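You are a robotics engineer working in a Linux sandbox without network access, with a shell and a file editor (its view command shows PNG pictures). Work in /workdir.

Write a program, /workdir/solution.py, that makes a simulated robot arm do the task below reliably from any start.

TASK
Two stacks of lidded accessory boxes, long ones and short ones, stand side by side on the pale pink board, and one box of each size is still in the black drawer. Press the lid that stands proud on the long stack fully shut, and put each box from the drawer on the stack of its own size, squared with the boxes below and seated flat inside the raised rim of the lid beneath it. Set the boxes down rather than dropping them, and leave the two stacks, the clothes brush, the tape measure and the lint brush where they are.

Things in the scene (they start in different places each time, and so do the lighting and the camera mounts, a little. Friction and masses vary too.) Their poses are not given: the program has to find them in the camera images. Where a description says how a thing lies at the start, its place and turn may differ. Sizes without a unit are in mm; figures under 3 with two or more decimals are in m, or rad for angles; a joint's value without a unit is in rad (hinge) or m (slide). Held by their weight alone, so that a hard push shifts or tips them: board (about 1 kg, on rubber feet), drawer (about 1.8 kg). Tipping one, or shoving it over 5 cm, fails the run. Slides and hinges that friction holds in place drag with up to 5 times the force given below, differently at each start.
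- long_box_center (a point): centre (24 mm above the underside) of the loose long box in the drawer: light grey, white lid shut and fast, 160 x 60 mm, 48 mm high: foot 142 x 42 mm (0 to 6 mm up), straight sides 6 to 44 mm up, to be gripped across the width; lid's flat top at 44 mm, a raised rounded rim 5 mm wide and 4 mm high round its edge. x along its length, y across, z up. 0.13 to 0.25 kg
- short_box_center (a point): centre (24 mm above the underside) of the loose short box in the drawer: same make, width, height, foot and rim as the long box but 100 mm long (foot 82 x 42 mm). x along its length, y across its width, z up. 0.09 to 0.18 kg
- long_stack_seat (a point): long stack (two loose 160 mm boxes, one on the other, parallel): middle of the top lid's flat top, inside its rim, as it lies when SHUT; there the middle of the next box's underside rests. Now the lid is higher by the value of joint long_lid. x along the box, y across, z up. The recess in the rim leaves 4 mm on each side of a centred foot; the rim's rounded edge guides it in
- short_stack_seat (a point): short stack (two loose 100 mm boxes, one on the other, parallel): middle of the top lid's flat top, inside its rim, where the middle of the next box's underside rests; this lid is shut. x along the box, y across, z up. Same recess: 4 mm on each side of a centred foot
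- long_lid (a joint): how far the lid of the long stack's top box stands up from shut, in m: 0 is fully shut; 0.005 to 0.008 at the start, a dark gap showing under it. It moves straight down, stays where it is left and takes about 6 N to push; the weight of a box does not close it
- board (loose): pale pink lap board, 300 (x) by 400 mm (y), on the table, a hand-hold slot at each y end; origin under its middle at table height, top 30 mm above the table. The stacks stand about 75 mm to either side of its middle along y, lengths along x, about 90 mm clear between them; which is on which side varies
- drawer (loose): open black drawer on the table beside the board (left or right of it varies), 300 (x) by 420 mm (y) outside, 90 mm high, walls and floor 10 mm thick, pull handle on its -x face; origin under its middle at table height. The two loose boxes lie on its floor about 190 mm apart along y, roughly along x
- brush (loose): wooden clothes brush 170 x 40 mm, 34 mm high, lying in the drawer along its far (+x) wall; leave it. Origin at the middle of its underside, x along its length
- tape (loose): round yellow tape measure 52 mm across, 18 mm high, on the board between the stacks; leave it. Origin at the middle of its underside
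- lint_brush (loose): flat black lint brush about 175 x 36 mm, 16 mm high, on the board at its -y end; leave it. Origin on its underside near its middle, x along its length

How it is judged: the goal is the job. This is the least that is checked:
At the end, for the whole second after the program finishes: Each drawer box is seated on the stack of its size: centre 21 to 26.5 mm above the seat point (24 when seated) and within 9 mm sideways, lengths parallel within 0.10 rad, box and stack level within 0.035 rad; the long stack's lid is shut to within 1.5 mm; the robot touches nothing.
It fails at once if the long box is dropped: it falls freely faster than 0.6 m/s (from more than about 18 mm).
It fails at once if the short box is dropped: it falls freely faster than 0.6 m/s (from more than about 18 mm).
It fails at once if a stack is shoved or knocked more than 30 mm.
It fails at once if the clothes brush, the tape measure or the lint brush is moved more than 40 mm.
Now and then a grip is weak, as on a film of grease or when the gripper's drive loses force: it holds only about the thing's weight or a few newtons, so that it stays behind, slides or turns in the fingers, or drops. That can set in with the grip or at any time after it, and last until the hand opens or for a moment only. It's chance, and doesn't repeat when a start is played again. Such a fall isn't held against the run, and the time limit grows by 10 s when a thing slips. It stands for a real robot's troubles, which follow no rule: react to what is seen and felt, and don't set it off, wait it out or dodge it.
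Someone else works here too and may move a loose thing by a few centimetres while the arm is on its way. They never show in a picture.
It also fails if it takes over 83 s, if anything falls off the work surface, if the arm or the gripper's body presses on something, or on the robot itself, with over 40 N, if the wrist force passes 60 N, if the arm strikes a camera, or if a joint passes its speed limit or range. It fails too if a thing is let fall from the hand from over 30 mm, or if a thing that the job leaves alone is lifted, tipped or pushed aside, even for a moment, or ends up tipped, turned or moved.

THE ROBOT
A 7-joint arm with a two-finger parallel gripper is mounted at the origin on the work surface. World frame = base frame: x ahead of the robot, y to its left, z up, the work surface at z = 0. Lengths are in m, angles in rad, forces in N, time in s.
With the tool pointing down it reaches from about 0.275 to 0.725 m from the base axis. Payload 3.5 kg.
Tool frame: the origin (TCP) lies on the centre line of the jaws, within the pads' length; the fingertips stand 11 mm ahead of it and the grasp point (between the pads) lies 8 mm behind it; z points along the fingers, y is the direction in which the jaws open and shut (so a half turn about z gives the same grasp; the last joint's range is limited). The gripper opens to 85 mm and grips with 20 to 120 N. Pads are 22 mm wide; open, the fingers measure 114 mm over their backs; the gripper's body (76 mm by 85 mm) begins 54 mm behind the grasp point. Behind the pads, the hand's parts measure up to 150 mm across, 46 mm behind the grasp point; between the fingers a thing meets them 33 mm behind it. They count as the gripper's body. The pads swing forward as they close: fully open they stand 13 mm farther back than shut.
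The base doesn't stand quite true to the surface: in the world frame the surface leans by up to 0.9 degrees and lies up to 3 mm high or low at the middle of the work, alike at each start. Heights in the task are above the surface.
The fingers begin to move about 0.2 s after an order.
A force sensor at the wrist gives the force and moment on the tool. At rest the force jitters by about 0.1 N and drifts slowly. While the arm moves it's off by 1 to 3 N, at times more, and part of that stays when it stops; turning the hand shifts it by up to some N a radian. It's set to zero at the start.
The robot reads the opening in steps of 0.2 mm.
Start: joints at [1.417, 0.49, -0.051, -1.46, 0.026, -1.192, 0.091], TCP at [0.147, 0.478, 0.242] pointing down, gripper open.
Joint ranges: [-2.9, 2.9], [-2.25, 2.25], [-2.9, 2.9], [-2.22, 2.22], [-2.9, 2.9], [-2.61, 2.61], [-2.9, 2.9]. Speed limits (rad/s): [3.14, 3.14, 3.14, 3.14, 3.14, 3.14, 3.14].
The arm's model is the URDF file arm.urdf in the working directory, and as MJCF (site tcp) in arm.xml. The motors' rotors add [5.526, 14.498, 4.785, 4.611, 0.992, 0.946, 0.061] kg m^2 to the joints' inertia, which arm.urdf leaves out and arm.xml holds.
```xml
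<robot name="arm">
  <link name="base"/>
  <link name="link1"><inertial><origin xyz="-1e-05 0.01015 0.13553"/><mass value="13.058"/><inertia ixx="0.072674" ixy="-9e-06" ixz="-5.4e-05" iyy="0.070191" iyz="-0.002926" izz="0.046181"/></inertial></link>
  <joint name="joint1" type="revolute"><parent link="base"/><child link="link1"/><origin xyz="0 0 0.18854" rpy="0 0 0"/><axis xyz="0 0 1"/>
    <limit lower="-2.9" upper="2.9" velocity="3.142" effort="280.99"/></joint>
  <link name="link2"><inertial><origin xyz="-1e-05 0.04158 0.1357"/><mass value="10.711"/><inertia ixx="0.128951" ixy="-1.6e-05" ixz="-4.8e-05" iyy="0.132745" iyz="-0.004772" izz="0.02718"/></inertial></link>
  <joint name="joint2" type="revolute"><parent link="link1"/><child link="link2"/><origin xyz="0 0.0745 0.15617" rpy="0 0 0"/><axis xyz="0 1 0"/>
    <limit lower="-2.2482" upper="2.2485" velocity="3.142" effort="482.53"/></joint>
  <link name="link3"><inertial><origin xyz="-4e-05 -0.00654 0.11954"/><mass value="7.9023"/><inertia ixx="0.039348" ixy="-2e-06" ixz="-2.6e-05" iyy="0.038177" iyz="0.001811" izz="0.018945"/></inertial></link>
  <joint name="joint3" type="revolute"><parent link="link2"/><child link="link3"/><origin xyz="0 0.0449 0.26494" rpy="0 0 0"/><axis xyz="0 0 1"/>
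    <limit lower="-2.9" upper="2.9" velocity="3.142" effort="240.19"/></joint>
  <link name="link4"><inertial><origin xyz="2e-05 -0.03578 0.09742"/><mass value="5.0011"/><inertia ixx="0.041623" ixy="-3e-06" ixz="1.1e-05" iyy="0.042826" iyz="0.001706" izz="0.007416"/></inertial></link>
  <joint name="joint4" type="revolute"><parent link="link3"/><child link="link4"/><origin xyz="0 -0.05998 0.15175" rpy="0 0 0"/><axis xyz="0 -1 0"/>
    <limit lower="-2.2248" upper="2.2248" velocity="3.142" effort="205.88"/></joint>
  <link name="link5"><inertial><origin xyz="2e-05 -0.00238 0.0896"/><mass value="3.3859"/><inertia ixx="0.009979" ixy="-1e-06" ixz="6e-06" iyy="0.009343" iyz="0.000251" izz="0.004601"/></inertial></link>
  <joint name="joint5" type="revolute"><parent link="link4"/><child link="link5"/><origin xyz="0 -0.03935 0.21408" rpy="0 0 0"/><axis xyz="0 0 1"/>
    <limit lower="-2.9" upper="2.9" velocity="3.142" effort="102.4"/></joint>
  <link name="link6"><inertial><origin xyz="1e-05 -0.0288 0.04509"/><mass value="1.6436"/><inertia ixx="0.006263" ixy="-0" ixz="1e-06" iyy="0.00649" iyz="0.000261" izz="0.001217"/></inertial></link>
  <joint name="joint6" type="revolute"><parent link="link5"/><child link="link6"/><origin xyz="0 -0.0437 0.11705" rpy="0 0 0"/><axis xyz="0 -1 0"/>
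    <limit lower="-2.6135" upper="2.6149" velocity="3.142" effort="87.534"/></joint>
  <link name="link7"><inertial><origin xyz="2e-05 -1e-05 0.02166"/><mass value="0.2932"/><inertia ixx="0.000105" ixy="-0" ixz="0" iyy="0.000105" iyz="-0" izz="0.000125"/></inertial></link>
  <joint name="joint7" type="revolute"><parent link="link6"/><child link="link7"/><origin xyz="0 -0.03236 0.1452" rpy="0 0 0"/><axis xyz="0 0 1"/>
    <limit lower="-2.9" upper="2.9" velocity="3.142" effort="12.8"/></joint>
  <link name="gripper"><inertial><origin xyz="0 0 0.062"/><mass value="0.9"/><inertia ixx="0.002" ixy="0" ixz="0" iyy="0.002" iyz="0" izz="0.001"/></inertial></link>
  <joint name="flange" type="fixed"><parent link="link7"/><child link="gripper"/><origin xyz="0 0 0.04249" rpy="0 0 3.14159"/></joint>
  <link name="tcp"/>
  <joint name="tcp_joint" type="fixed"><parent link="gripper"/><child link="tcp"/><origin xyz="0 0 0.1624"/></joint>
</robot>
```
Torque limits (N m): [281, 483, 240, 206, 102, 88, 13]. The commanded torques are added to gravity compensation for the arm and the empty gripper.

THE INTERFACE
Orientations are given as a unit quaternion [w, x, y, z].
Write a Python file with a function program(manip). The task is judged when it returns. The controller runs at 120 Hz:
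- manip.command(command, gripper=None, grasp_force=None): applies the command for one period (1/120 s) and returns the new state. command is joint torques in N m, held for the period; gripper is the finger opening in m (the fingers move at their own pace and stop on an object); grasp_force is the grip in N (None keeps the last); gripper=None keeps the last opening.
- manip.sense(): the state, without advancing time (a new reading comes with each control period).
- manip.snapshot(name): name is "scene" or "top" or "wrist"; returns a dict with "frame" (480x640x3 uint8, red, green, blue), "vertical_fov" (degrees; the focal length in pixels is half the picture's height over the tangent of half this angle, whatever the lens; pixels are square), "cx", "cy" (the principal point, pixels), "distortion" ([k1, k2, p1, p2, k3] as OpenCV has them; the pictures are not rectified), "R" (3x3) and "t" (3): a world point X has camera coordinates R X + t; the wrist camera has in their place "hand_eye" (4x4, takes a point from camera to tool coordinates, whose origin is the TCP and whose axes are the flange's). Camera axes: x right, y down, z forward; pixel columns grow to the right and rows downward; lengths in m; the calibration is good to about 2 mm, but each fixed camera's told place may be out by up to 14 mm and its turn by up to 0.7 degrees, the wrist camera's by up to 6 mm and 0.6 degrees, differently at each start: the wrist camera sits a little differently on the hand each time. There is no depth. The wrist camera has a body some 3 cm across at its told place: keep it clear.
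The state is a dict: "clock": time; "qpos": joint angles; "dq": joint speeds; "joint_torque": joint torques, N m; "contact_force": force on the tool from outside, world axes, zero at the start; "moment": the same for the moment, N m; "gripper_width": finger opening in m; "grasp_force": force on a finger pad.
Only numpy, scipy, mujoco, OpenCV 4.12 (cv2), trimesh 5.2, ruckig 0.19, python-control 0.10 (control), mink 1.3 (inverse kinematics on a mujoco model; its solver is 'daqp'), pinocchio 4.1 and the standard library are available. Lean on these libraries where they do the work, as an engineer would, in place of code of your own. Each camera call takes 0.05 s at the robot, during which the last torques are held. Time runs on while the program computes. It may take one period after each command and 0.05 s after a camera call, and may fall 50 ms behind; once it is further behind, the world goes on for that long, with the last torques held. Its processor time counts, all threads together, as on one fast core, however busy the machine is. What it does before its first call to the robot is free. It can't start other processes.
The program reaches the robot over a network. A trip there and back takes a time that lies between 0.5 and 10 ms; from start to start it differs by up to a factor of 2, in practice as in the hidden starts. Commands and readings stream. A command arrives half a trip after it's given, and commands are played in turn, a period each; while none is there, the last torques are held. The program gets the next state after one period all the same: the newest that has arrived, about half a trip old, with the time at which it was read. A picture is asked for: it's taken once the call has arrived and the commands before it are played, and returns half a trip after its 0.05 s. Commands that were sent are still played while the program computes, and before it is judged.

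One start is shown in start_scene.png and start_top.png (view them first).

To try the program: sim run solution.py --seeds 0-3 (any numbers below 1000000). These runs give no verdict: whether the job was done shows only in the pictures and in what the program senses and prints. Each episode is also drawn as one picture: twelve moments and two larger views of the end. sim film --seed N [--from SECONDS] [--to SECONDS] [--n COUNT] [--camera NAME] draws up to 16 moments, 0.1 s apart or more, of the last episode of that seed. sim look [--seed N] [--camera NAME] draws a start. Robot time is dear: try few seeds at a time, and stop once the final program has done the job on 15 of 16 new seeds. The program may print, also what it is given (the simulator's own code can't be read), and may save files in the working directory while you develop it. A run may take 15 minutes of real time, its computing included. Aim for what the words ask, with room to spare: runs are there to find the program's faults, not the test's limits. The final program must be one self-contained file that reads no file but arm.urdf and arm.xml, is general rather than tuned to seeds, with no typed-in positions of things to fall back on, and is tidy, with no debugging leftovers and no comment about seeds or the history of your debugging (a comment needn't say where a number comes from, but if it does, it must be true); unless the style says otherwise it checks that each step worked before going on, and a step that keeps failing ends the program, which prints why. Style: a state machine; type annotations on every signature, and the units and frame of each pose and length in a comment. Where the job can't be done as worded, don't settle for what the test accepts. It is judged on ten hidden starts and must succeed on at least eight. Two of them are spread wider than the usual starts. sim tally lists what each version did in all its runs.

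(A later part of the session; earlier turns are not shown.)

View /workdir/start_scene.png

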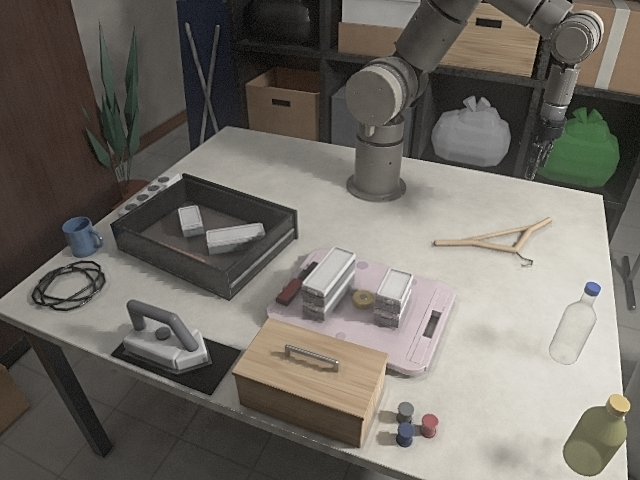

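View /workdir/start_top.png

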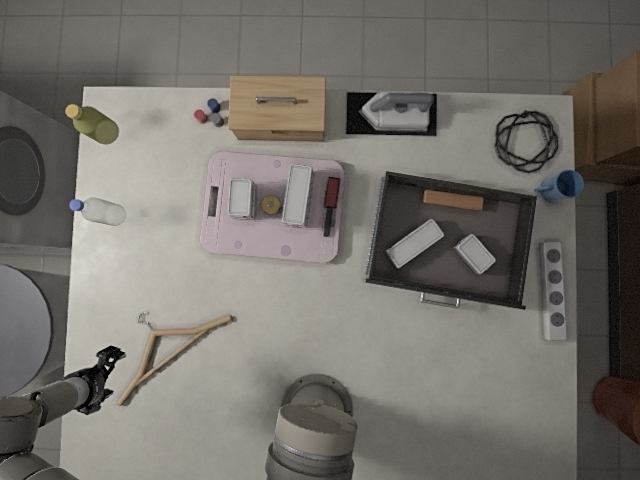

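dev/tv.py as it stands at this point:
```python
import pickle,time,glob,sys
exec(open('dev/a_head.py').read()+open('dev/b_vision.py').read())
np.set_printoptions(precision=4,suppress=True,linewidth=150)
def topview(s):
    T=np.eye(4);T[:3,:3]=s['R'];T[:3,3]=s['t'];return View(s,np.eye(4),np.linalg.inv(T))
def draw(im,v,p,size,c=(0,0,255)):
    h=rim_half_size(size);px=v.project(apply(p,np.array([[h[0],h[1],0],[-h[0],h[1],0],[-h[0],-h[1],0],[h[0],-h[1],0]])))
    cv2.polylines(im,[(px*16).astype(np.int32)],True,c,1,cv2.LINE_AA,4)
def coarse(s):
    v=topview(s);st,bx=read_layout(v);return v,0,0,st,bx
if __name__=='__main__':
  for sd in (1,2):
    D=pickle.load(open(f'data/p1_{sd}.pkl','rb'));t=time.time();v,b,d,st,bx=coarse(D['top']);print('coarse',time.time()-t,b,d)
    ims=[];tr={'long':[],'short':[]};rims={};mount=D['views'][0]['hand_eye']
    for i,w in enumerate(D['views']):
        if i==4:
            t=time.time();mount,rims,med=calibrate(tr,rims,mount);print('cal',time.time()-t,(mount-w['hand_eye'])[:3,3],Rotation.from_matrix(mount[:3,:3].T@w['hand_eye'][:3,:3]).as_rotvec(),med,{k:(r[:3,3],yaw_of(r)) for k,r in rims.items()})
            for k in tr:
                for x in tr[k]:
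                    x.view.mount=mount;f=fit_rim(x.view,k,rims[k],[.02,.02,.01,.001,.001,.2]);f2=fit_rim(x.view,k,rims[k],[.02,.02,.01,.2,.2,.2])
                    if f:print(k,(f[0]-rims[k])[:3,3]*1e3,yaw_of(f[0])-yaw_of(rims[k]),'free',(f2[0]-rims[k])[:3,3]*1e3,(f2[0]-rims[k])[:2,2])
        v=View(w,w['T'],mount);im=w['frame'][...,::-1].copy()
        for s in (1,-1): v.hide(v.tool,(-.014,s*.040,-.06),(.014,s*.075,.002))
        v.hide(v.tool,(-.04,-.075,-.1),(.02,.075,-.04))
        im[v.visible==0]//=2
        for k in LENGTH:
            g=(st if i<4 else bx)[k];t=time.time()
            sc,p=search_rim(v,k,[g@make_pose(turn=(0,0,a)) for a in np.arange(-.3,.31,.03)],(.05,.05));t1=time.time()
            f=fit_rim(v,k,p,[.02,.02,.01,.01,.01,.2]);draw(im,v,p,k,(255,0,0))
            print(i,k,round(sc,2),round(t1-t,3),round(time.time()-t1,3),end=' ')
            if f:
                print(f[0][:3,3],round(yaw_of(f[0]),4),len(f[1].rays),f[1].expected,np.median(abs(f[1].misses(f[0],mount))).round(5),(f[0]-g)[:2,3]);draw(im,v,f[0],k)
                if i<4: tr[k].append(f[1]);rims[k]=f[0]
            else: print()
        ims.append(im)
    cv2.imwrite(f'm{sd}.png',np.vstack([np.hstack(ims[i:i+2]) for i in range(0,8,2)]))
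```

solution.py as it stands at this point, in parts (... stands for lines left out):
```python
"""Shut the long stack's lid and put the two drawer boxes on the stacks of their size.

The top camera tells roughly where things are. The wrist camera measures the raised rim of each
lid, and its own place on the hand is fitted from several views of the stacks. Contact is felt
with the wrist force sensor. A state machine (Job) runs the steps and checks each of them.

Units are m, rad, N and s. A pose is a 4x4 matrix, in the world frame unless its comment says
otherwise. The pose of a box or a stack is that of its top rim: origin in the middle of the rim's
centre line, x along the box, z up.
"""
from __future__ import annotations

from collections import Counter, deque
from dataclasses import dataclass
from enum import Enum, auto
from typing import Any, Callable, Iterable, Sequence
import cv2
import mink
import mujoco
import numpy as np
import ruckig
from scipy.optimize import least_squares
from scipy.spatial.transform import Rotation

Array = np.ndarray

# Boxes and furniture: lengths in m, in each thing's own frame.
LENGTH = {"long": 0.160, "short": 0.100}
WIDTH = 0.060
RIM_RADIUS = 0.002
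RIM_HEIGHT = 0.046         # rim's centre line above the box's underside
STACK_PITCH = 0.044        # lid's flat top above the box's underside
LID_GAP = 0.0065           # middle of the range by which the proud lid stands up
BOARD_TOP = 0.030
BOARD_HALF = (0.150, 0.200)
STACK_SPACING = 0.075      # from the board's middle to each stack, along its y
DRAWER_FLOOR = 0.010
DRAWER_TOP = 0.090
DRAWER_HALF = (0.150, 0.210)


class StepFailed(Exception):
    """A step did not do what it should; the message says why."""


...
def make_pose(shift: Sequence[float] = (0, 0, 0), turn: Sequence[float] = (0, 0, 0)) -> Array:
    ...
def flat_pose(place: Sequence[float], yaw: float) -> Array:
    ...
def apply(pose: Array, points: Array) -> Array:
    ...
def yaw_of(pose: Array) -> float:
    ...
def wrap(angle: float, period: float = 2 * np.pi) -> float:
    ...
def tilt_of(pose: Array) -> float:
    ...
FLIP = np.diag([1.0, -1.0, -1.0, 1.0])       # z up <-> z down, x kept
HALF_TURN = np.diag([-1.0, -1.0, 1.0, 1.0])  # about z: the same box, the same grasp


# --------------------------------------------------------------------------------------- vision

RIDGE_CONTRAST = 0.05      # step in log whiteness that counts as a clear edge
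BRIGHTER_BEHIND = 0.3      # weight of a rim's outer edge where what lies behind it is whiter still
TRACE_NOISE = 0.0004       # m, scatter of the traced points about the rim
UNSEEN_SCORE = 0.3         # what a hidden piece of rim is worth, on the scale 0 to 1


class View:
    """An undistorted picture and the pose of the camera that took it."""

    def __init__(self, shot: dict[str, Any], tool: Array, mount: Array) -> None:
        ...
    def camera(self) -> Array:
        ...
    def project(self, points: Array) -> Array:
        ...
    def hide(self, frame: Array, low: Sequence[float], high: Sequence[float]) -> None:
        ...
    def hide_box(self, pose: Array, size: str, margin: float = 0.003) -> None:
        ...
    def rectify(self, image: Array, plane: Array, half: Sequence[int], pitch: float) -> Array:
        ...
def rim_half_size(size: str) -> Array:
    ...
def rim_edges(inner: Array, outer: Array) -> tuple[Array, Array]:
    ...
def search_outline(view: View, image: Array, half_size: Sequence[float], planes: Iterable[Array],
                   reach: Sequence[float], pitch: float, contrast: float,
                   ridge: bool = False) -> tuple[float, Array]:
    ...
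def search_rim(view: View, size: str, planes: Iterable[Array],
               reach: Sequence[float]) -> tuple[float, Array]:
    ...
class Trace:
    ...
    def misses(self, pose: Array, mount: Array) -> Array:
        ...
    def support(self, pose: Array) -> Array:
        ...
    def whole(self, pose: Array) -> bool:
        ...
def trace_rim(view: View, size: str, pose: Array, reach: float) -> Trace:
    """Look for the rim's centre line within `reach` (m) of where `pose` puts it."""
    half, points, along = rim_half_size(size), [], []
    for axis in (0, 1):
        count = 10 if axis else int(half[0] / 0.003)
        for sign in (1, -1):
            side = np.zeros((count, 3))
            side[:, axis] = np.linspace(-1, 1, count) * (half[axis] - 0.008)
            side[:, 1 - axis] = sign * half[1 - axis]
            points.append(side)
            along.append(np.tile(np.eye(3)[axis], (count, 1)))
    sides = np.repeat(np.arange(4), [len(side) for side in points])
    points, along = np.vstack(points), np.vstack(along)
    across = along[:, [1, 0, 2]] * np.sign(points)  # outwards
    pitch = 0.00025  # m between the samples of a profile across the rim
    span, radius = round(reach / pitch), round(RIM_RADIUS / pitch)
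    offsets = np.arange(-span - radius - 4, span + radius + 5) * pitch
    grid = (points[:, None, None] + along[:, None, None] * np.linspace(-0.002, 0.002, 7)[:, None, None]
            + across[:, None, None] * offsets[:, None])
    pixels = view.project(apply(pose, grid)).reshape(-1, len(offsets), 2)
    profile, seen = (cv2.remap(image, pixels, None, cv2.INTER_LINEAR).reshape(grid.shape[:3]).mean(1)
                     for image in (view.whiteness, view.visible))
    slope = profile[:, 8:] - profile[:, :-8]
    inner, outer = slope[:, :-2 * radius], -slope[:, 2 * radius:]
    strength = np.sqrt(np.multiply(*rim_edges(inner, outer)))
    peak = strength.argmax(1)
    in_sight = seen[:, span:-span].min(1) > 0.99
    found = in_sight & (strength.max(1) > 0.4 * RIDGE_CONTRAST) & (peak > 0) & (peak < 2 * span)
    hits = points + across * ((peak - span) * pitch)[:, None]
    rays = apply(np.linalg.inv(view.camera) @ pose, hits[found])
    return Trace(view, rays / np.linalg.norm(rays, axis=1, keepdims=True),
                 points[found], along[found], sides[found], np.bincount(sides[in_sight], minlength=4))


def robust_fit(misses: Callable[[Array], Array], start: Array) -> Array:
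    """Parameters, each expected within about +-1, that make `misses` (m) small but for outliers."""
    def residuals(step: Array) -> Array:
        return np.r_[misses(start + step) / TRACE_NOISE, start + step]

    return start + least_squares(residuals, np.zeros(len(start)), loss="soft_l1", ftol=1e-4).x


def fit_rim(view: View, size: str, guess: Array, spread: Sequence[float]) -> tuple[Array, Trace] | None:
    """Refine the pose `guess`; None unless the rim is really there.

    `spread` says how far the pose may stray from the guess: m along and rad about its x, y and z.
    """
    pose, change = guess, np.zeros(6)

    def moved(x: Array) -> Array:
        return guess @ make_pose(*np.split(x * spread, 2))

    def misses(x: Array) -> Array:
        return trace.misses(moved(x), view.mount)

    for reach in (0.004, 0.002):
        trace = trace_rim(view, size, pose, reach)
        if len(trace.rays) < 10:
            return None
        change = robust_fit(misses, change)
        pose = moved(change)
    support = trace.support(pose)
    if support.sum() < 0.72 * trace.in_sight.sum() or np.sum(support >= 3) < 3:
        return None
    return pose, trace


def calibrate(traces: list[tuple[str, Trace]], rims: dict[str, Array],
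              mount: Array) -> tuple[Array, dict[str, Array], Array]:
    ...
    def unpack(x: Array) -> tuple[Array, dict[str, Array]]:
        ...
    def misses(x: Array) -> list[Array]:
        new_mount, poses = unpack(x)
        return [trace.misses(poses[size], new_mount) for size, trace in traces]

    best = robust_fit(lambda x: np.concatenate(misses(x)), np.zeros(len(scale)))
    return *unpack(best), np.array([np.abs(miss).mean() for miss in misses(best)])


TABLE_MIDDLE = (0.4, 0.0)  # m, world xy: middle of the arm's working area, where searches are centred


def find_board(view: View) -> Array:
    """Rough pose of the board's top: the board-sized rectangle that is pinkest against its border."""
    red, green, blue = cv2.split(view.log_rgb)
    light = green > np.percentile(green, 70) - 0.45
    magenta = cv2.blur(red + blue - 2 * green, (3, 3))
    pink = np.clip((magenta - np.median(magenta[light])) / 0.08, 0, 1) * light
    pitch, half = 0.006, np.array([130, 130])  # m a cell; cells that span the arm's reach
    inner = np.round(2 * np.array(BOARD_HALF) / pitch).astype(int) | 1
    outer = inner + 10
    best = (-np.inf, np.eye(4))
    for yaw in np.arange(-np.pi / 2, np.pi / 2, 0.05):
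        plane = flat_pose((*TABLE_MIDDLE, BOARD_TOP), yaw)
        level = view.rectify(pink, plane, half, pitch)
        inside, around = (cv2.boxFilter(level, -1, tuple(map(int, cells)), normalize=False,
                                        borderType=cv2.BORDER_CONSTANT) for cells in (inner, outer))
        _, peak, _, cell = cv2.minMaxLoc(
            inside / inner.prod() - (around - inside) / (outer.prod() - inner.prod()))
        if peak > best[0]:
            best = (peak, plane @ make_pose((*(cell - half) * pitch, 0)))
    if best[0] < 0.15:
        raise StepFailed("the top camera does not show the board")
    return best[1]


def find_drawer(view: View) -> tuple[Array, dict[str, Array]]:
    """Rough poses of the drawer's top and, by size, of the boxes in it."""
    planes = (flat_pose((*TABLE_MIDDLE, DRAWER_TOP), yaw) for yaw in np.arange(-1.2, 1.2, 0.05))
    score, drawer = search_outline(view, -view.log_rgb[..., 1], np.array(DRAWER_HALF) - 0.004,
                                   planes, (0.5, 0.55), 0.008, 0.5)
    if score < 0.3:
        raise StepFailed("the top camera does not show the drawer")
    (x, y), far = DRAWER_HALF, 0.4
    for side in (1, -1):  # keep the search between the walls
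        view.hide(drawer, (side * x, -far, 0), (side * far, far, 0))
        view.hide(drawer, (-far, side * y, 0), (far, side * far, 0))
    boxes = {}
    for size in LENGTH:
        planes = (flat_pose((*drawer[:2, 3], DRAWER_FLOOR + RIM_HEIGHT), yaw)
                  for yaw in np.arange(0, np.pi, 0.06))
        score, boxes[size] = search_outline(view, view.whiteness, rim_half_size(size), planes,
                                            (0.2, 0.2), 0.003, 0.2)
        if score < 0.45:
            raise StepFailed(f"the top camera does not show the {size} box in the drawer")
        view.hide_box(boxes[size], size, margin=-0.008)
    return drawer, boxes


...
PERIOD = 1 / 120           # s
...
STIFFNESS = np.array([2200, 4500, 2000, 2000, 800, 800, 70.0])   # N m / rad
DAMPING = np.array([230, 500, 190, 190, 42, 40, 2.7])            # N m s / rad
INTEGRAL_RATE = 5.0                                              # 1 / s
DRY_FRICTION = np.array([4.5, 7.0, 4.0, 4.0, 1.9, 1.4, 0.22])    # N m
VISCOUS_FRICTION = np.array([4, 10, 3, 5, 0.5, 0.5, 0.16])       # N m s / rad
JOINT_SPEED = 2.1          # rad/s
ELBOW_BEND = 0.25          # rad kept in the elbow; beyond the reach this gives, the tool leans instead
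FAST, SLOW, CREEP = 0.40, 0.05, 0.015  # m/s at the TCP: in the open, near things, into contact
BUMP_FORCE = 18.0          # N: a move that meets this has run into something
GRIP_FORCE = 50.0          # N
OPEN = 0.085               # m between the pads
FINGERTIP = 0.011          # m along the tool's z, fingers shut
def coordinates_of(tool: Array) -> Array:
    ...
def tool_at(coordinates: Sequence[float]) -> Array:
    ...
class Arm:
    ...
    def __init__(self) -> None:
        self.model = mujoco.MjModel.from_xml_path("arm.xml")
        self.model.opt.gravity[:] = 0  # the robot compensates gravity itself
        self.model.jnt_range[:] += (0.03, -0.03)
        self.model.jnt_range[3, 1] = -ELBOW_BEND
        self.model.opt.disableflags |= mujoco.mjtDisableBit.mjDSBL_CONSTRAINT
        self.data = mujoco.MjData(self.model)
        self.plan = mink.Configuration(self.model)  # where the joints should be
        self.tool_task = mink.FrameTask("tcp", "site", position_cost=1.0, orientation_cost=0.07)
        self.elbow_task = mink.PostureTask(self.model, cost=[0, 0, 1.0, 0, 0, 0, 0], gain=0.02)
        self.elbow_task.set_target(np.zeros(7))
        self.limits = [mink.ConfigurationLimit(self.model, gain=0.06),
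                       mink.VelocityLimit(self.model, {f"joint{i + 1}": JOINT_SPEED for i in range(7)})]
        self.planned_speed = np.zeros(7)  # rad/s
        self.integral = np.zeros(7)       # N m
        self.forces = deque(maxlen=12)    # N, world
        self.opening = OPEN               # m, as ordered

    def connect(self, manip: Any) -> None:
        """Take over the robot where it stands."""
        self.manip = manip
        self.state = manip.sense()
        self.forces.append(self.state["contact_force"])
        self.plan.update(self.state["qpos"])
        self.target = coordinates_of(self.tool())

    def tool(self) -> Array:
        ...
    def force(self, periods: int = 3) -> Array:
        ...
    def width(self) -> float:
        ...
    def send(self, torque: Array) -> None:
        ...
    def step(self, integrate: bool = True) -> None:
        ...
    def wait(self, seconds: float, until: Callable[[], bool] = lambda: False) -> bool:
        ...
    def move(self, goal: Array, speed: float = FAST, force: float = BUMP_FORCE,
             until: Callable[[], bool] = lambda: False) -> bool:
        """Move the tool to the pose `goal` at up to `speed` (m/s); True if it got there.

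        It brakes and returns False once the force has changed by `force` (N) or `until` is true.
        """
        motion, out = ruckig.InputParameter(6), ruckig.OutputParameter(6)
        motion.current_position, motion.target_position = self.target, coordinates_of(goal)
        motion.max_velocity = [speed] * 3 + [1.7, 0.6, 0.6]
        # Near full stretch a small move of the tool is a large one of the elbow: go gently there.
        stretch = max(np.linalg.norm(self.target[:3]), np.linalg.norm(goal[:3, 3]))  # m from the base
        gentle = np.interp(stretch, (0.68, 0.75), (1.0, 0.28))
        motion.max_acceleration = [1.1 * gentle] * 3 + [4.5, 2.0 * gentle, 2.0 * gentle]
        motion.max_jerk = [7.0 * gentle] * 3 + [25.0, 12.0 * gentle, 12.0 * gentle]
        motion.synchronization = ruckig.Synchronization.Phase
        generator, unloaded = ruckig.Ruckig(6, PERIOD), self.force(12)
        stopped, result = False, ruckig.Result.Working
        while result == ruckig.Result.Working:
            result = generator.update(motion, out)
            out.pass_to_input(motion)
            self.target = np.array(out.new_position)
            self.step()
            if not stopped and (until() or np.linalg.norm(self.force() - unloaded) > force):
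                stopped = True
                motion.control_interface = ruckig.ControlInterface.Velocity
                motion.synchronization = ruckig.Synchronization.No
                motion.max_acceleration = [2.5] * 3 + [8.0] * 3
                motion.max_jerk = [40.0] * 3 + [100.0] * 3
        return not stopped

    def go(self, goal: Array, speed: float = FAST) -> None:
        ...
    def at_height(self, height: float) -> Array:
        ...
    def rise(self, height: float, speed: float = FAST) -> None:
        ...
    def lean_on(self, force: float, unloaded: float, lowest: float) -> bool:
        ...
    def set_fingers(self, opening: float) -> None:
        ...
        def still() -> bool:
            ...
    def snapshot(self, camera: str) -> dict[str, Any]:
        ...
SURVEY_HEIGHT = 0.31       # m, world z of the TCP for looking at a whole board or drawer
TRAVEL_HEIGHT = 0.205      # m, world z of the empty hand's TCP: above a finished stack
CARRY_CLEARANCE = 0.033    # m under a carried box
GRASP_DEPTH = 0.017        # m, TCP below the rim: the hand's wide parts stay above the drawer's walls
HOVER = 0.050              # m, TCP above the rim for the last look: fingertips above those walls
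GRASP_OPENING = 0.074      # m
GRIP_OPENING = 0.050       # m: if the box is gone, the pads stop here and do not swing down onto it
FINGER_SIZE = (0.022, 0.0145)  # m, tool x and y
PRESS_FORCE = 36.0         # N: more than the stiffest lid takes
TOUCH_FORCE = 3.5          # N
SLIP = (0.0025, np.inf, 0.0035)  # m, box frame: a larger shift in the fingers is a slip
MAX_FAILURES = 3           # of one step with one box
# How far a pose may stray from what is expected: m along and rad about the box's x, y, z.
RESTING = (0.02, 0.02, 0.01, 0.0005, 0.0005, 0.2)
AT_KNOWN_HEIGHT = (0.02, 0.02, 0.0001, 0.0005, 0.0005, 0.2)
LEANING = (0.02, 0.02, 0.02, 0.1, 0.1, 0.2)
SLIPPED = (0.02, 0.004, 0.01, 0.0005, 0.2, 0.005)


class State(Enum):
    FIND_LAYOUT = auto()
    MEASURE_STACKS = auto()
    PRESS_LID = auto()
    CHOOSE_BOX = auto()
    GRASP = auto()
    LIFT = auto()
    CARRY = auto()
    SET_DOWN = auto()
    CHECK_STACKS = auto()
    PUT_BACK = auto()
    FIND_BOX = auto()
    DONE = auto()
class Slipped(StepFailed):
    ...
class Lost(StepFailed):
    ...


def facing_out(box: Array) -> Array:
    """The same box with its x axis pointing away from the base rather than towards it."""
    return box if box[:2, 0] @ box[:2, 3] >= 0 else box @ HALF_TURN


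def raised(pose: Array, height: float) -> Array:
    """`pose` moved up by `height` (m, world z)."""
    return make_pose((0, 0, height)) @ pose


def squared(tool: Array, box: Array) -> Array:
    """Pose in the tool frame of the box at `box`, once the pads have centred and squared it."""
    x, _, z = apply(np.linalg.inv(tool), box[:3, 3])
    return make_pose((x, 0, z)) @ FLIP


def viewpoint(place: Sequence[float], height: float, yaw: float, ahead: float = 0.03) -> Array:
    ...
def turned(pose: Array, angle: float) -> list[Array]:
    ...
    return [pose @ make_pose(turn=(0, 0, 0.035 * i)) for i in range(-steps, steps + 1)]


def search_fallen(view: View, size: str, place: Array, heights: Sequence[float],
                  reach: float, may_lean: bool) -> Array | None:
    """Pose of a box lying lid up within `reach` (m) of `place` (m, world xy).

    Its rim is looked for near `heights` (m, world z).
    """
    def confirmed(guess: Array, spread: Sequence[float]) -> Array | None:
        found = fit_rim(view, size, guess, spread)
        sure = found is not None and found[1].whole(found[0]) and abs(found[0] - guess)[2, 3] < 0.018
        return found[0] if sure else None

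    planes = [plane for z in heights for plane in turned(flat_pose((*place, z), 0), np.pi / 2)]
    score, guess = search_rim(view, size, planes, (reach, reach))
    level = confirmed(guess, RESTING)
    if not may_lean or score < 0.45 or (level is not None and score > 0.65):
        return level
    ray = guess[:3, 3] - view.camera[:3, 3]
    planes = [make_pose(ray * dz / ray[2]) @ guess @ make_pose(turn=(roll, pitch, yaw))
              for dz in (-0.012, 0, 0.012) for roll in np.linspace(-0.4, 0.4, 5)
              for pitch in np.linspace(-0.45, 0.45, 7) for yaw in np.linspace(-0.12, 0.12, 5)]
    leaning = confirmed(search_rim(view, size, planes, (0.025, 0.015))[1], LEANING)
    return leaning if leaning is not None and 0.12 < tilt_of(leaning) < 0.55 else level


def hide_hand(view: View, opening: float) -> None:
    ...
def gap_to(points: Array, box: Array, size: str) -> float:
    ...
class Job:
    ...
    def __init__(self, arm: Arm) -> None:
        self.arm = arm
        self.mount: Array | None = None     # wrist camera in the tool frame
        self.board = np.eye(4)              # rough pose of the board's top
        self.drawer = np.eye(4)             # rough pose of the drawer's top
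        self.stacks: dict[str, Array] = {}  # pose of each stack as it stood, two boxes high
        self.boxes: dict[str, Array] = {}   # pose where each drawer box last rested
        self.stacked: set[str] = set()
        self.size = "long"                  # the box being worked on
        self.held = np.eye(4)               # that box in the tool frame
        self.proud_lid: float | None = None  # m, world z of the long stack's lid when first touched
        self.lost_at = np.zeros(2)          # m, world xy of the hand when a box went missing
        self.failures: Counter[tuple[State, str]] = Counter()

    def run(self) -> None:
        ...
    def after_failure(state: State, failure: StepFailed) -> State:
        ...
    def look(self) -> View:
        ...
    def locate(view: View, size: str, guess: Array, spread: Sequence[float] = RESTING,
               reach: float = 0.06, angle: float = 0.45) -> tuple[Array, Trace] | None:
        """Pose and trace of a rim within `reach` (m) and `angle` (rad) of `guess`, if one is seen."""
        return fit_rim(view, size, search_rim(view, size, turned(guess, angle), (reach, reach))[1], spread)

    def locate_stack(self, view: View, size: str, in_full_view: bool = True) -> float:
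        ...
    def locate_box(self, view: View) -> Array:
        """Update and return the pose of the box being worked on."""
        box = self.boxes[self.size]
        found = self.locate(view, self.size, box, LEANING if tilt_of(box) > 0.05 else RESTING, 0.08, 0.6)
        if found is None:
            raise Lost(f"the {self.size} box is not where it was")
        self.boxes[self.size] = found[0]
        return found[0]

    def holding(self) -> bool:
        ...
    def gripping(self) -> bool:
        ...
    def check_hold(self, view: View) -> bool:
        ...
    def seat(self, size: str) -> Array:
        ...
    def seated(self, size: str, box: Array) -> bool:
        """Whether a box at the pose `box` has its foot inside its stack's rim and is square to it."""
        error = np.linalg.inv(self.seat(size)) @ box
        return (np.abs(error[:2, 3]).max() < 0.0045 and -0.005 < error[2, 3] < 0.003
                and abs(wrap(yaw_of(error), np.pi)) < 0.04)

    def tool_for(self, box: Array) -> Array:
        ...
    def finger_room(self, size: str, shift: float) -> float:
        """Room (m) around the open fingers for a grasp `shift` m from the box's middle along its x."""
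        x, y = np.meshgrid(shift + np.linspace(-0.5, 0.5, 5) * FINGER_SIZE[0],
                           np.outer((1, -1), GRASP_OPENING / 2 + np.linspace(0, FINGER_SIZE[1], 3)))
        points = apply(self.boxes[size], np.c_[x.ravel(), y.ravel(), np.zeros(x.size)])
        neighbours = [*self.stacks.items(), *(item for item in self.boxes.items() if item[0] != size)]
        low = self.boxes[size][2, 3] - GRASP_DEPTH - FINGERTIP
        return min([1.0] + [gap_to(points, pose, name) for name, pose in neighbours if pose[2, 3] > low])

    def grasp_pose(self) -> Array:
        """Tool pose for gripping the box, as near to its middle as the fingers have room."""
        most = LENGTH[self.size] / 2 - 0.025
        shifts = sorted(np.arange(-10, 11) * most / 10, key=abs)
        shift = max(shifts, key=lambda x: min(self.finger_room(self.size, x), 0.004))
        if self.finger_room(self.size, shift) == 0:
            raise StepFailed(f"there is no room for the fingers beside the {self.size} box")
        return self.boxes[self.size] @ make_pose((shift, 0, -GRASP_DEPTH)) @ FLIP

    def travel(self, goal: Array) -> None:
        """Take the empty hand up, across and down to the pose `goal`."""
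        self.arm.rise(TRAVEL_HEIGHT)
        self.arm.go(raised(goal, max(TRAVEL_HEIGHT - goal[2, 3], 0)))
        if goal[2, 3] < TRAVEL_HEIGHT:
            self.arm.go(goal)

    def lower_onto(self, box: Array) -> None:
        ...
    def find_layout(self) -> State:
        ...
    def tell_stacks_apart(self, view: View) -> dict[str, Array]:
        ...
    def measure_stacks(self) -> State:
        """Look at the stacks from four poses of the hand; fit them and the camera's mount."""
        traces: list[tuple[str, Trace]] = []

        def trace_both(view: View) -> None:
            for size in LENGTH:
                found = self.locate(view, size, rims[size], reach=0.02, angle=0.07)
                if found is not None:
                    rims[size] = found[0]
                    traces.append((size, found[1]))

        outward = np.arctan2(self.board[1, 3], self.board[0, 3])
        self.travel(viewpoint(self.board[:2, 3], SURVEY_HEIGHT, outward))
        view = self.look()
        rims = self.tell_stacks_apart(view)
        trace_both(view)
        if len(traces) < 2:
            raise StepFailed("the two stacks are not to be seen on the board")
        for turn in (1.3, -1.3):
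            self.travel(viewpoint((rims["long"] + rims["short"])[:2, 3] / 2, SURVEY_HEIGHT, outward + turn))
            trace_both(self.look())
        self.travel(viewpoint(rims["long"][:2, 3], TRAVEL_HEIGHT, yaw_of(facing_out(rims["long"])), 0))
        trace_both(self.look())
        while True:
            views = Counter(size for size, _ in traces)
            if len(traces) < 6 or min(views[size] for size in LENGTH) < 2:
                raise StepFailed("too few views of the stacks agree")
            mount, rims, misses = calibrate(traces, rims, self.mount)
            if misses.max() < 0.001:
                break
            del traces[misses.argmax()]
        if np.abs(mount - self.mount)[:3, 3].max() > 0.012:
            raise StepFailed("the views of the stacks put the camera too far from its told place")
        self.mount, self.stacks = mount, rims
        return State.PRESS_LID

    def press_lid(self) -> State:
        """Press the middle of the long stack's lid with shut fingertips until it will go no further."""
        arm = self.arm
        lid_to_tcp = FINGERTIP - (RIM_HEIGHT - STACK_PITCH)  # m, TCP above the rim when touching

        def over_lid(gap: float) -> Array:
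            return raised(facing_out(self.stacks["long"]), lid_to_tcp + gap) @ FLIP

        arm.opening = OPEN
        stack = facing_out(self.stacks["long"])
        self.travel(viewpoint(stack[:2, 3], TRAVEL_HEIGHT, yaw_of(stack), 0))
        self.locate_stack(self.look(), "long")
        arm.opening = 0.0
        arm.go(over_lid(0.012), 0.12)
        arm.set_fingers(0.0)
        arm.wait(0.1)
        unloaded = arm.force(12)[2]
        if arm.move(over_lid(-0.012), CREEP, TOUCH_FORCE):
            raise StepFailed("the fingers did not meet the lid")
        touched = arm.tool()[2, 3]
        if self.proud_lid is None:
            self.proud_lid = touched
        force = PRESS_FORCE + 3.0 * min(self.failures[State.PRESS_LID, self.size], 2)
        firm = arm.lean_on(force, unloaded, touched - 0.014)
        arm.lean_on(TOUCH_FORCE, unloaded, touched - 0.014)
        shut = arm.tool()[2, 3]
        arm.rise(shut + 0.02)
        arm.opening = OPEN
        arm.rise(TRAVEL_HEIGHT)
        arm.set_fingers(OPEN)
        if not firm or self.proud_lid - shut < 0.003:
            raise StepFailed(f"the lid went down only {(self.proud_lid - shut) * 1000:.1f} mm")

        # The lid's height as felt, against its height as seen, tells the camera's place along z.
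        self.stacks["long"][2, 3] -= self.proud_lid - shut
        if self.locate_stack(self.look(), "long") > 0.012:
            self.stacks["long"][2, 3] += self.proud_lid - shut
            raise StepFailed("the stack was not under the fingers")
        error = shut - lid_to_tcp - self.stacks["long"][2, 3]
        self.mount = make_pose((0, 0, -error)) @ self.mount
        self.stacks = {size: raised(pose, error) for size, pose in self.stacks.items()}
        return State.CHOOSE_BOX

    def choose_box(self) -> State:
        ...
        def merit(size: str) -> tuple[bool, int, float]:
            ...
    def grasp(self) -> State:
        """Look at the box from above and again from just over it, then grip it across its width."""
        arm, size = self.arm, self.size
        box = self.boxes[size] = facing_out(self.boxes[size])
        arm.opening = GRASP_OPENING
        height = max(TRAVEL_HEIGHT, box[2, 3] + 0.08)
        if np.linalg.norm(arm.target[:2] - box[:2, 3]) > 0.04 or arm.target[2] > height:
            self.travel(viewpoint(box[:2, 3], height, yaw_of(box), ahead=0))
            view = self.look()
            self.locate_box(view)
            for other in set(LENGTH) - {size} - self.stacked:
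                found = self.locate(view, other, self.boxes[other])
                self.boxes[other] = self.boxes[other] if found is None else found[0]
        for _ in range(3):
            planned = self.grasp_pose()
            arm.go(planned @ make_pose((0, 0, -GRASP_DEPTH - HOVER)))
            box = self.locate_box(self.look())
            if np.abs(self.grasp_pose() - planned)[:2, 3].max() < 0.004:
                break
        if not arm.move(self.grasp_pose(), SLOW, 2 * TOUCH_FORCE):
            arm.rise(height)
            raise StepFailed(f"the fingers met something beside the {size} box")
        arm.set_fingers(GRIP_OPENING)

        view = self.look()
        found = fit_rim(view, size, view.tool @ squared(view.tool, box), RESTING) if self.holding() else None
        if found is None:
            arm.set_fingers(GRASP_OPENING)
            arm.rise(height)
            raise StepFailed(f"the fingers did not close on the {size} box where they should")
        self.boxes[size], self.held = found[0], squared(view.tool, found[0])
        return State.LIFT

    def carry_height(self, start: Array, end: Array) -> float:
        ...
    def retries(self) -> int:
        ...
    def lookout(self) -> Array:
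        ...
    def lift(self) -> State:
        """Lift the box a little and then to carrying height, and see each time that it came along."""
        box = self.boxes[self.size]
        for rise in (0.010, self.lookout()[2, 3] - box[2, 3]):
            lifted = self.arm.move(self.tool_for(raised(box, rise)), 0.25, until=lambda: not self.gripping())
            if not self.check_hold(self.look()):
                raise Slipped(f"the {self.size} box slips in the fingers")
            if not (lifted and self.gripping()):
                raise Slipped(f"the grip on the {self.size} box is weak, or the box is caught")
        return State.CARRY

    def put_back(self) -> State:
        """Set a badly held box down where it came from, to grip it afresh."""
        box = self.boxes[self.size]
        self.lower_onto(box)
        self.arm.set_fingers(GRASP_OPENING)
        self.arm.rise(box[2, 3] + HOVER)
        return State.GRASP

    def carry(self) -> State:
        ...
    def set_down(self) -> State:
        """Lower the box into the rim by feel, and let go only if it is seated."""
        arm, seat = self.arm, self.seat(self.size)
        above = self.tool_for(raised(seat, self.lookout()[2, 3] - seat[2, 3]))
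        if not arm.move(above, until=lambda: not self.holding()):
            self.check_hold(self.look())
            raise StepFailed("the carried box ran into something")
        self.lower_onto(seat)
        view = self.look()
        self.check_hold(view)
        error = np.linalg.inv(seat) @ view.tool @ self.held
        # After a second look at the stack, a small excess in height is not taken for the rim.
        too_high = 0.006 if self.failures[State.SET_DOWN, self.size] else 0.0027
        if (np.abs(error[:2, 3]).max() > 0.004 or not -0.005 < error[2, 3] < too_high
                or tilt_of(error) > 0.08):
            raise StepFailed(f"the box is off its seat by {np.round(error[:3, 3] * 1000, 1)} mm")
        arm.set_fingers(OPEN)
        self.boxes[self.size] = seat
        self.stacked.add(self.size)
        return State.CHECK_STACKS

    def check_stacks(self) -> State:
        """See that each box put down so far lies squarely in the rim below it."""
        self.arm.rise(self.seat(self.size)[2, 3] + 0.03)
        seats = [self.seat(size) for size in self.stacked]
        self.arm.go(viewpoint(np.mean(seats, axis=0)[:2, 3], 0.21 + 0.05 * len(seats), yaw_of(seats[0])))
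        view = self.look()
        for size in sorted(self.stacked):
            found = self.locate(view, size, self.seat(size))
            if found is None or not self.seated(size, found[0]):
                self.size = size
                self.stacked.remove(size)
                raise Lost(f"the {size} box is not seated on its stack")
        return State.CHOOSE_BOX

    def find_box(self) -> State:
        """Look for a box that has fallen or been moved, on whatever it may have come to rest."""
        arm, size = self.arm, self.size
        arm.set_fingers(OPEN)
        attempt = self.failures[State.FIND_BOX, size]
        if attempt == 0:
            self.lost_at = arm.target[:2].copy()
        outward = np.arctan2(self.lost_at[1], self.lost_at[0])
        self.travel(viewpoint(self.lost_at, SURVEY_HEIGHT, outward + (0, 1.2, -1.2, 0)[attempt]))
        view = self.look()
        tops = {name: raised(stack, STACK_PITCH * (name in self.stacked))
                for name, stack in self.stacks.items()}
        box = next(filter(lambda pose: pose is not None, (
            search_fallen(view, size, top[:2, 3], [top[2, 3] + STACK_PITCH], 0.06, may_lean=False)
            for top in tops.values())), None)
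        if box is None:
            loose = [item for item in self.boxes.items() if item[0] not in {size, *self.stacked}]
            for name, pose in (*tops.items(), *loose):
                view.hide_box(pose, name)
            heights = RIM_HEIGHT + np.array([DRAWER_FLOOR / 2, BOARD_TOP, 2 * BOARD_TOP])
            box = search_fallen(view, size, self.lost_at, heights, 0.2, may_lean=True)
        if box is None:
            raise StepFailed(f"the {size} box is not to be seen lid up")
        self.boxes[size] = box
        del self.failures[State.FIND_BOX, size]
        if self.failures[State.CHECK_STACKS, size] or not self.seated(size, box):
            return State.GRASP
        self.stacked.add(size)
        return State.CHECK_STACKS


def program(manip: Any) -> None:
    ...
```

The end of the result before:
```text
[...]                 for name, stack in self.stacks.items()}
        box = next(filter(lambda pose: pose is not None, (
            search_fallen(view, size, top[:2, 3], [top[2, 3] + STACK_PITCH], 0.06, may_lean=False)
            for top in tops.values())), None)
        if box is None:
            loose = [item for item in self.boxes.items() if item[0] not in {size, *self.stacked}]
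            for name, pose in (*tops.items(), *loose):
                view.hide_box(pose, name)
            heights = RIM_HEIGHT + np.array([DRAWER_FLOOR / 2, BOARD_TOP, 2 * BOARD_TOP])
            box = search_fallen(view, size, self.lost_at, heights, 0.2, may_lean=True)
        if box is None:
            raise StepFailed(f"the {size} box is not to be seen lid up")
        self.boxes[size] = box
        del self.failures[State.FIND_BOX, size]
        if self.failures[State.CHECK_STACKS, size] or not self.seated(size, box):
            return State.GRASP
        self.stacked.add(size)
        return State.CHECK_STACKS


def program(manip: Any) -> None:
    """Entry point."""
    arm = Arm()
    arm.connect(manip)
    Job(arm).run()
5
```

```bash
cd /workdir; python3 - <<'E'
def sub(s,a,b):
    assert s.count(a)==1,a
    return s.replace(a,b)
s=open('dev/a_head.py').read()
s=sub(s,"RIM_RADIUS = 0.002\n","RIM_RADIUS = 0.002         # half the width of the bright band that the rim shows\n")
s=sub(s,"BOARD_TOP = 0.030\n","BOARD_TOP = 0.030          # above the table\n")
s=sub(s,"BOARD_HALF = (0.150, 0.200)","BOARD_HALF = (0.150, 0.200)   # half sizes along its x and y")
s=sub(s,"DRAWER_FLOOR = 0.010\nDRAWER_TOP = 0.090\nDRAWER_HALF = (0.150, 0.210)","DRAWER_FLOOR = 0.010       # above the table\nDRAWER_TOP = 0.090         # above the table\nDRAWER_HALF = (0.150, 0.210)  # half sizes along its x and y")
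s=sub(s,"Units are m, rad, N and s. A pose is a 4x4 matrix, in the world frame unless its comment says\notherwise. The pose of a box or a stack is that of its top rim: origin in the middle of the rim's\ncentre line, x along the box, z up.","Units are m, rad, N and s. A pose is a 4x4 matrix; poses and heights are in the world frame unless\na comment says otherwise. The pose of a box or a stack is that of its top rim: origin in the middle\nof the rim's centre line, x along the box, z up.")
s=sub(s,"\n\nFLIP =",'''

def raised(pose: Array, height: float) -> Array:
    """`pose` moved up by `height` (m, world z)."""
    return make_pose((0, 0, height)) @ pose


FLIP =''')
open('dev/a_head.py','w').write(s)

s=open('dev/b_vision.py').read()
s=sub(s,"TABLE_MIDDLE = (0.4, 0.0)  # m, world xy: middle of the arm's working area, where searches are centred\n\n\n","")
s=s.replace("TABLE_MIDDLE","WORK_MIDDLE")
s=sub(s,"UNSEEN_SCORE =","WORK_MIDDLE = (0.4, 0.0)   # m, world xy: the searches that span the arm's reach are centred here\nUNSEEN_SCORE =")
s=sub(s,"    (x, y), far = DRAWER_HALF, 0.4\n","    (x, y), far = DRAWER_HALF, 0.4  # m, drawer frame\n")
s=sub(s,"    half, points, along = rim_half_size(size), [], []\n","    half, points, along = rim_half_size(size), [], []  # m, box frame\n")
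s=sub(s,"    for reach in (0.004, 0.002):\n","    for reach in (0.004, 0.002):  # m across the rim\n")
s=sub(s,"def fit_rim(view: View, size: str, guess: Array, spread: Sequence[float]) -> tuple","def fit_rim(view: View, size: str, guess: Array,\n            spread: Sequence[float]) -> tuple")
open('dev/b_vision.py','w').write(s)

s=open('dev/c_arm.py').read()
s=sub(s,"        self.model.jnt_range[:] += (0.03, -0.03)\n","        self.model.jnt_range[:] += (0.03, -0.03)  # rad of margin\n")
s=sub(s,"        self.elbow_task = mink","        # Joint 3 stays at zero, which leaves one way to reach each pose.\n        self.elbow_task = mink")
s=sub(s,"        self.target = coordinates_of(self.tool())\n","        self.target = coordinates_of(self.tool())  # where the tool should be: m and rad, world\n")
s=sub(s,"        motion.max_velocity = [speed] * 3 + [1.7, 0.6, 0.6]\n","        motion.max_velocity = [speed] * 3 + [1.7, 0.6, 0.6]  # m/s and rad/s\n")
open('dev/c_arm.py','w').write(s)

s=open('dev/d_job.py').read()
s=sub(s,'''def raised(pose: Array, height: float) -> Array:
    """`pose` moved up by `height` (m, world z)."""
    return make_pose((0, 0, height)) @ pose


''','')
s=sub(s,"class State(Enum):\n",'class State(Enum):\n    """The steps; each is carried out by the Job method of the same name."""\n\n')
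s=sub(s,"        self.proud_lid: float | None = None  # m, world z of the long stack's lid when first touched\n","        self.proud_seen = 0.0               # m, world z of the proud lid's rim as the camera saw it\n        self.proud_felt: float | None = None  # m, the same from the fingertips' first touch\n")
s=sub(s,"        self.mount, self.stacks = mount, rims\n","        self.mount, self.stacks, self.proud_seen = mount, rims, rims[\"long\"][2, 3]\n")
a=s.index("        touched = arm.tool()[2, 3]");b=s.index("        self.mount = make_pose((0, 0, -error))")
s=s[:a]+'''        if self.proud_felt is None:
            self.proud_felt = arm.tool()[2, 3] - lid_to_tcp
        lowest = arm.tool()[2, 3] - 0.014  # m, world z of the TCP: well below a shut lid
        force = PRESS_FORCE + 3.0 * min(self.failures[State.PRESS_LID, self.size], 2)
        firm = arm.lean_on(force, unloaded, lowest)
        arm.lean_on(TOUCH_FORCE, unloaded, lowest)
        sunk = self.proud_felt - (arm.tool()[2, 3] - lid_to_tcp)  # m, down
        arm.rise(arm.target[2] + 0.02)
        arm.opening = OPEN
        arm.rise(TRAVEL_HEIGHT)
        arm.set_fingers(OPEN)
        if not firm or sunk < 0.003:
            raise StepFailed(f"the lid did not come to a firm stop, or sank only {sunk * 1000:.1f} mm")
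        self.stacks["long"][2, 3] = self.proud_seen - sunk
        if self.locate_stack(self.look(), "long") > 0.012:
            raise StepFailed("the stack was not under the fingers")

        # The lid's height as felt, against its height as seen, tells the camera's place along z.
        error = self.proud_felt - self.proud_seen  # m, world z
'''+s[b:]
s=sub(s,"        def over_lid(gap: float) -> Array:\n",'        def over_lid(gap: float) -> Array:\n            """Tool pose with the fingertips `gap` (m) above the middle of the lid."""\n')
s=sub(s,'''        self.arm.go(raised(goal, max(TRAVEL_HEIGHT - goal[2, 3], 0)))
''','''        above = raised(goal, max(TRAVEL_HEIGHT - goal[2, 3], 0))
        halfway = (self.arm.target + coordinates_of(above)) / 2
        radius = np.linalg.norm(halfway[:2])  # m from the base's axis
        if radius < 0.29:  # go round the base
            halfway[:2] *= 0.36 / radius
            self.arm.go(tool_at(halfway))
        self.arm.go(above)
''')
s=sub(s,"        arm.set_fingers(OPEN)\n        attempt","        arm.set_fingers(GRASP_OPENING)\n        attempt")
s=sub(s,"        return fit_rim(view, size, search_rim(view, size, turned(guess, angle), (reach, reach))[1], spread)","        _, rough = search_rim(view, size, turned(guess, angle), (reach, reach))\n        return fit_rim(view, size, rough, spread)")
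s=sub(s,"        found = fit_rim(view, size, view.tool @ squared(view.tool, box), RESTING) if self.holding() else None\n        if found is None:","        found = fit_rim(view, size, view.tool @ squared(view.tool, box), RESTING)\n        if found is None or not self.holding():")
s=sub(s,'''        for rise in (0.010, self.lookout()[2, 3] - box[2, 3]):
            lifted = self.arm.move(self.tool_for(raised(box, rise)), 0.25, until=lambda: not self.gripping())
''','''        for rise in (0.010, self.lookout()[2, 3] - box[2, 3]):  # m, up
            goal = self.tool_for(raised(box, rise))
            lifted = self.arm.move(goal, 0.25, until=lambda: not self.gripping())
''')
s=sub(s,'''            self.travel(viewpoint((rims["long"] + rims["short"])[:2, 3] / 2, SURVEY_HEIGHT, outward + turn))
''','''            middle = (rims["long"] + rims["short"])[:2, 3] / 2  # m, world xy
            self.travel(viewpoint(middle, SURVEY_HEIGHT, outward + turn))
''').replace("for turn in (1.3, -1.3):","for turn in (1.3, -1.3):  # rad")
s=sub(s,'''        self.arm.go(viewpoint(np.mean(seats, axis=0)[:2, 3], 0.21 + 0.05 * len(seats), yaw_of(seats[0])))
''','''        height = SURVEY_HEIGHT if len(seats) > 1 else SURVEY_HEIGHT - 0.05  # m, world z
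        self.arm.go(viewpoint(np.mean(seats, axis=0)[:2, 3], height, yaw_of(seats[0])))
''')
s=sub(s,'''        box = next(filter(lambda pose: pose is not None, (
            search_fallen(view, size, top[:2, 3], [top[2, 3] + STACK_PITCH], 0.06, may_lean=False)
            for top in tops.values())), None)
''','''        on_stacks = (search_fallen(view, size, top[:2, 3], [top[2, 3] + STACK_PITCH], 0.06, False)
                     for top in tops.values())
        box = next((pose for pose in on_stacks if pose is not None), None)
''').replace("2 * BOARD_TOP])\n","2 * BOARD_TOP])  # m\n").replace("heights, 0.2, may_lean=True","heights, 0.2, True")
s=sub(s,"    Its rim is looked for near `heights` (m, world z).","    Its rim is looked for near `heights` (m, world z): level, and if it `may_lean`, also tilted.")
s=sub(s,"        error = np.linalg.inv(self.seat(size)) @ box\n","        error = np.linalg.inv(self.seat(size)) @ box  # seat frame\n")
s=sub(s,"@ view.tool @ self.held\n        # After","@ view.tool @ self.held  # the box in the seat's frame\n        # After")
s=sub(s,"else 0.0027\n","else 0.0027  # m\n")
s=sub(s,"box[2, 3] + 0.08)\n","box[2, 3] + 0.08)  # m, world z of the first look\n")
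s=sub(s,"        most = LENGTH[self.size] / 2 - 0.025\n","        most = LENGTH[self.size] / 2 - 0.025  # m along the box's x\n")
s=sub(s,"GRASP_DEPTH - FINGERTIP\n","GRASP_DEPTH - FINGERTIP  # m, world z of the fingertips\n")
s=sub(s,"        return min([1.0] + [gap_to(points, pose, name) for name, pose in neighbours if pose[2, 3] > low])","        return min((gap_to(points, pose, name) for name, pose in neighbours if pose[2, 3] > low),\n                   default=np.inf)")
s=sub(s,"        found = self.locate(view, self.size, box, LEANING if tilt_of(box) > 0.05 else RESTING, 0.08, 0.6)","        spread = LEANING if tilt_of(box) > 0.05 else RESTING\n        found = self.locate(view, self.size, box, spread, reach=0.08, angle=0.6)")
open('dev/d_job.py','w').write(s)
E
python3 dev/build.py; awk 'length>105{print FILENAME": "FNR}' solution.py; wc -l solution.py; python3 -m pyflakes solution.py 2>&1 | head; python3 - <<'E'
import ast,pickle,glob,numpy as np
t=ast.parse(open('solution.py').read())
for f in ast.walk(t):
    if isinstance(f,ast.FunctionDef) and (f.returns is None or any(a.annotation is None and a.arg!='self' for a in f.args.args)): print('unannotated',f.name)
P=[]
for f in glob.glob('data/r_*'):
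    L=pickle.load(open(f,'rb'))['L'];i=np.where((L[:,17]<.002)&(L[:,16]>3.5))[0]
    if len(i): P.append(np.median(L[i[0]+12:i[0]+30,16]))
print(np.sort(P).round())
E
sim run solution.py --seeds 100-107
```

```text
solution.py: 870
1131 solution.py
solution.py:24:1: 'scipy.spatial.transform.Rotation' imported but unused
[ 6.  6.  6.  7.  9.  9.  9.  9. 11. 11. 12. 12. 12. 12. 12. 12. 12. 12.
 12. 12. 12. 12. 12. 12. 12. 12. 12. 12. 12. 12. 12. 12. 12. 12. 12. 12.
 12. 12.]
seed 100: ran (43.49 s, 0.87 s of it while the program computed)
  peaks (forces smoothed over 0.04 s; joint_speed as a share of its limit): {'wrist_N': 36.6, 'joint_speed': 0.56}
  printed:
    Done: the lid is shut and both boxes are on their stacks.
seed 101: ran (42.18 s, 0.9 s of it while the program computed)
  peaks (forces smoothed over 0.04 s; joint_speed as a share of its limit): {'wrist_N': 36.7, 'joint_speed': 0.59}
  printed:
    Done: the lid is shut and both boxes are on their stacks.
seed 102: ran (42.68 s, 0.74 s of it while the program computed)
  peaks (forces smoothed over 0.04 s; joint_speed as a share of its limit): {'wrist_N': 35.96, 'joint_speed': 0.61}
  printed:
    Done: the lid is shut and both boxes are on their stacks.
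seed 103: ran (41.62 s, 0.81 s of it while the program computed)
  peaks (forces smoothed over 0.04 s; joint_speed as a share of its limit): {'wrist_N': 37.38, 'joint_speed': 0.59}
  printed:
    Done: the lid is shut and both boxes are on their stacks.
seed 104: ran (52.7 s, 1.01 s of it while the program computed)
  peaks (forces smoothed over 0.04 s; joint_speed as a share of its limit): {'wrist_N': 36.35, 'joint_speed': 0.56}
  printed:
    21.3 s, LIFT: the short box slips in the fingers
    39.1 s, LIFT: the grip on the long box is weak, or the box is caught
    Done: the lid is shut and both boxes are on their stacks.
seed 105: ran (44.05 s, 0.88 s of it while the program computed)
  peaks (forces smoothed over 0.04 s; joint_speed as a share of its limit): {'wrist_N': 35.88, 'joint_speed': 0.59}
  printed:
    The long box has moved in the fingers; allowing for it.
    Done: the lid is shut and both boxes are on their stacks.
seed 106: ran (41.45 s, 0.79 s of it while the program computed)
  peaks (forces smoothed over 0.04 s; joint_speed as a share of its limit): {'wrist_N': 35.71, 'joint_speed': 0.65}
  printed:
    Done: the lid is shut and both boxes are on their stacks.
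seed 107: ran (42.24 s, 0.69 s of it while the program computed)
  peaks (forces smoothed over 0.04 s; joint_speed as a share of its limit): {'wrist_N': 35.3, 'joint_speed': 0.56}
  printed:
    Done: the lid is shut and both boxes are on their stacks.
seed 100 drawn, picture: /workdir/pics/film_51_100.png
seed 101 drawn, picture: /workdir/pics/film_51_101.png
seed 102 drawn, picture: /workdir/pics/film_51_102.png
seed 103 drawn, picture: /workdir/pics/film_51_103.png
seed 104 drawn, picture: /workdir/pics/film_51_104.png
seed 105 drawn, picture: /workdir/pics/film_51_105.png
seed 106 drawn, picture: /workdir/pics/film_51_106.png
seed 107 drawn, picture: /workdir/pics/film_51_107.png
8 run
```

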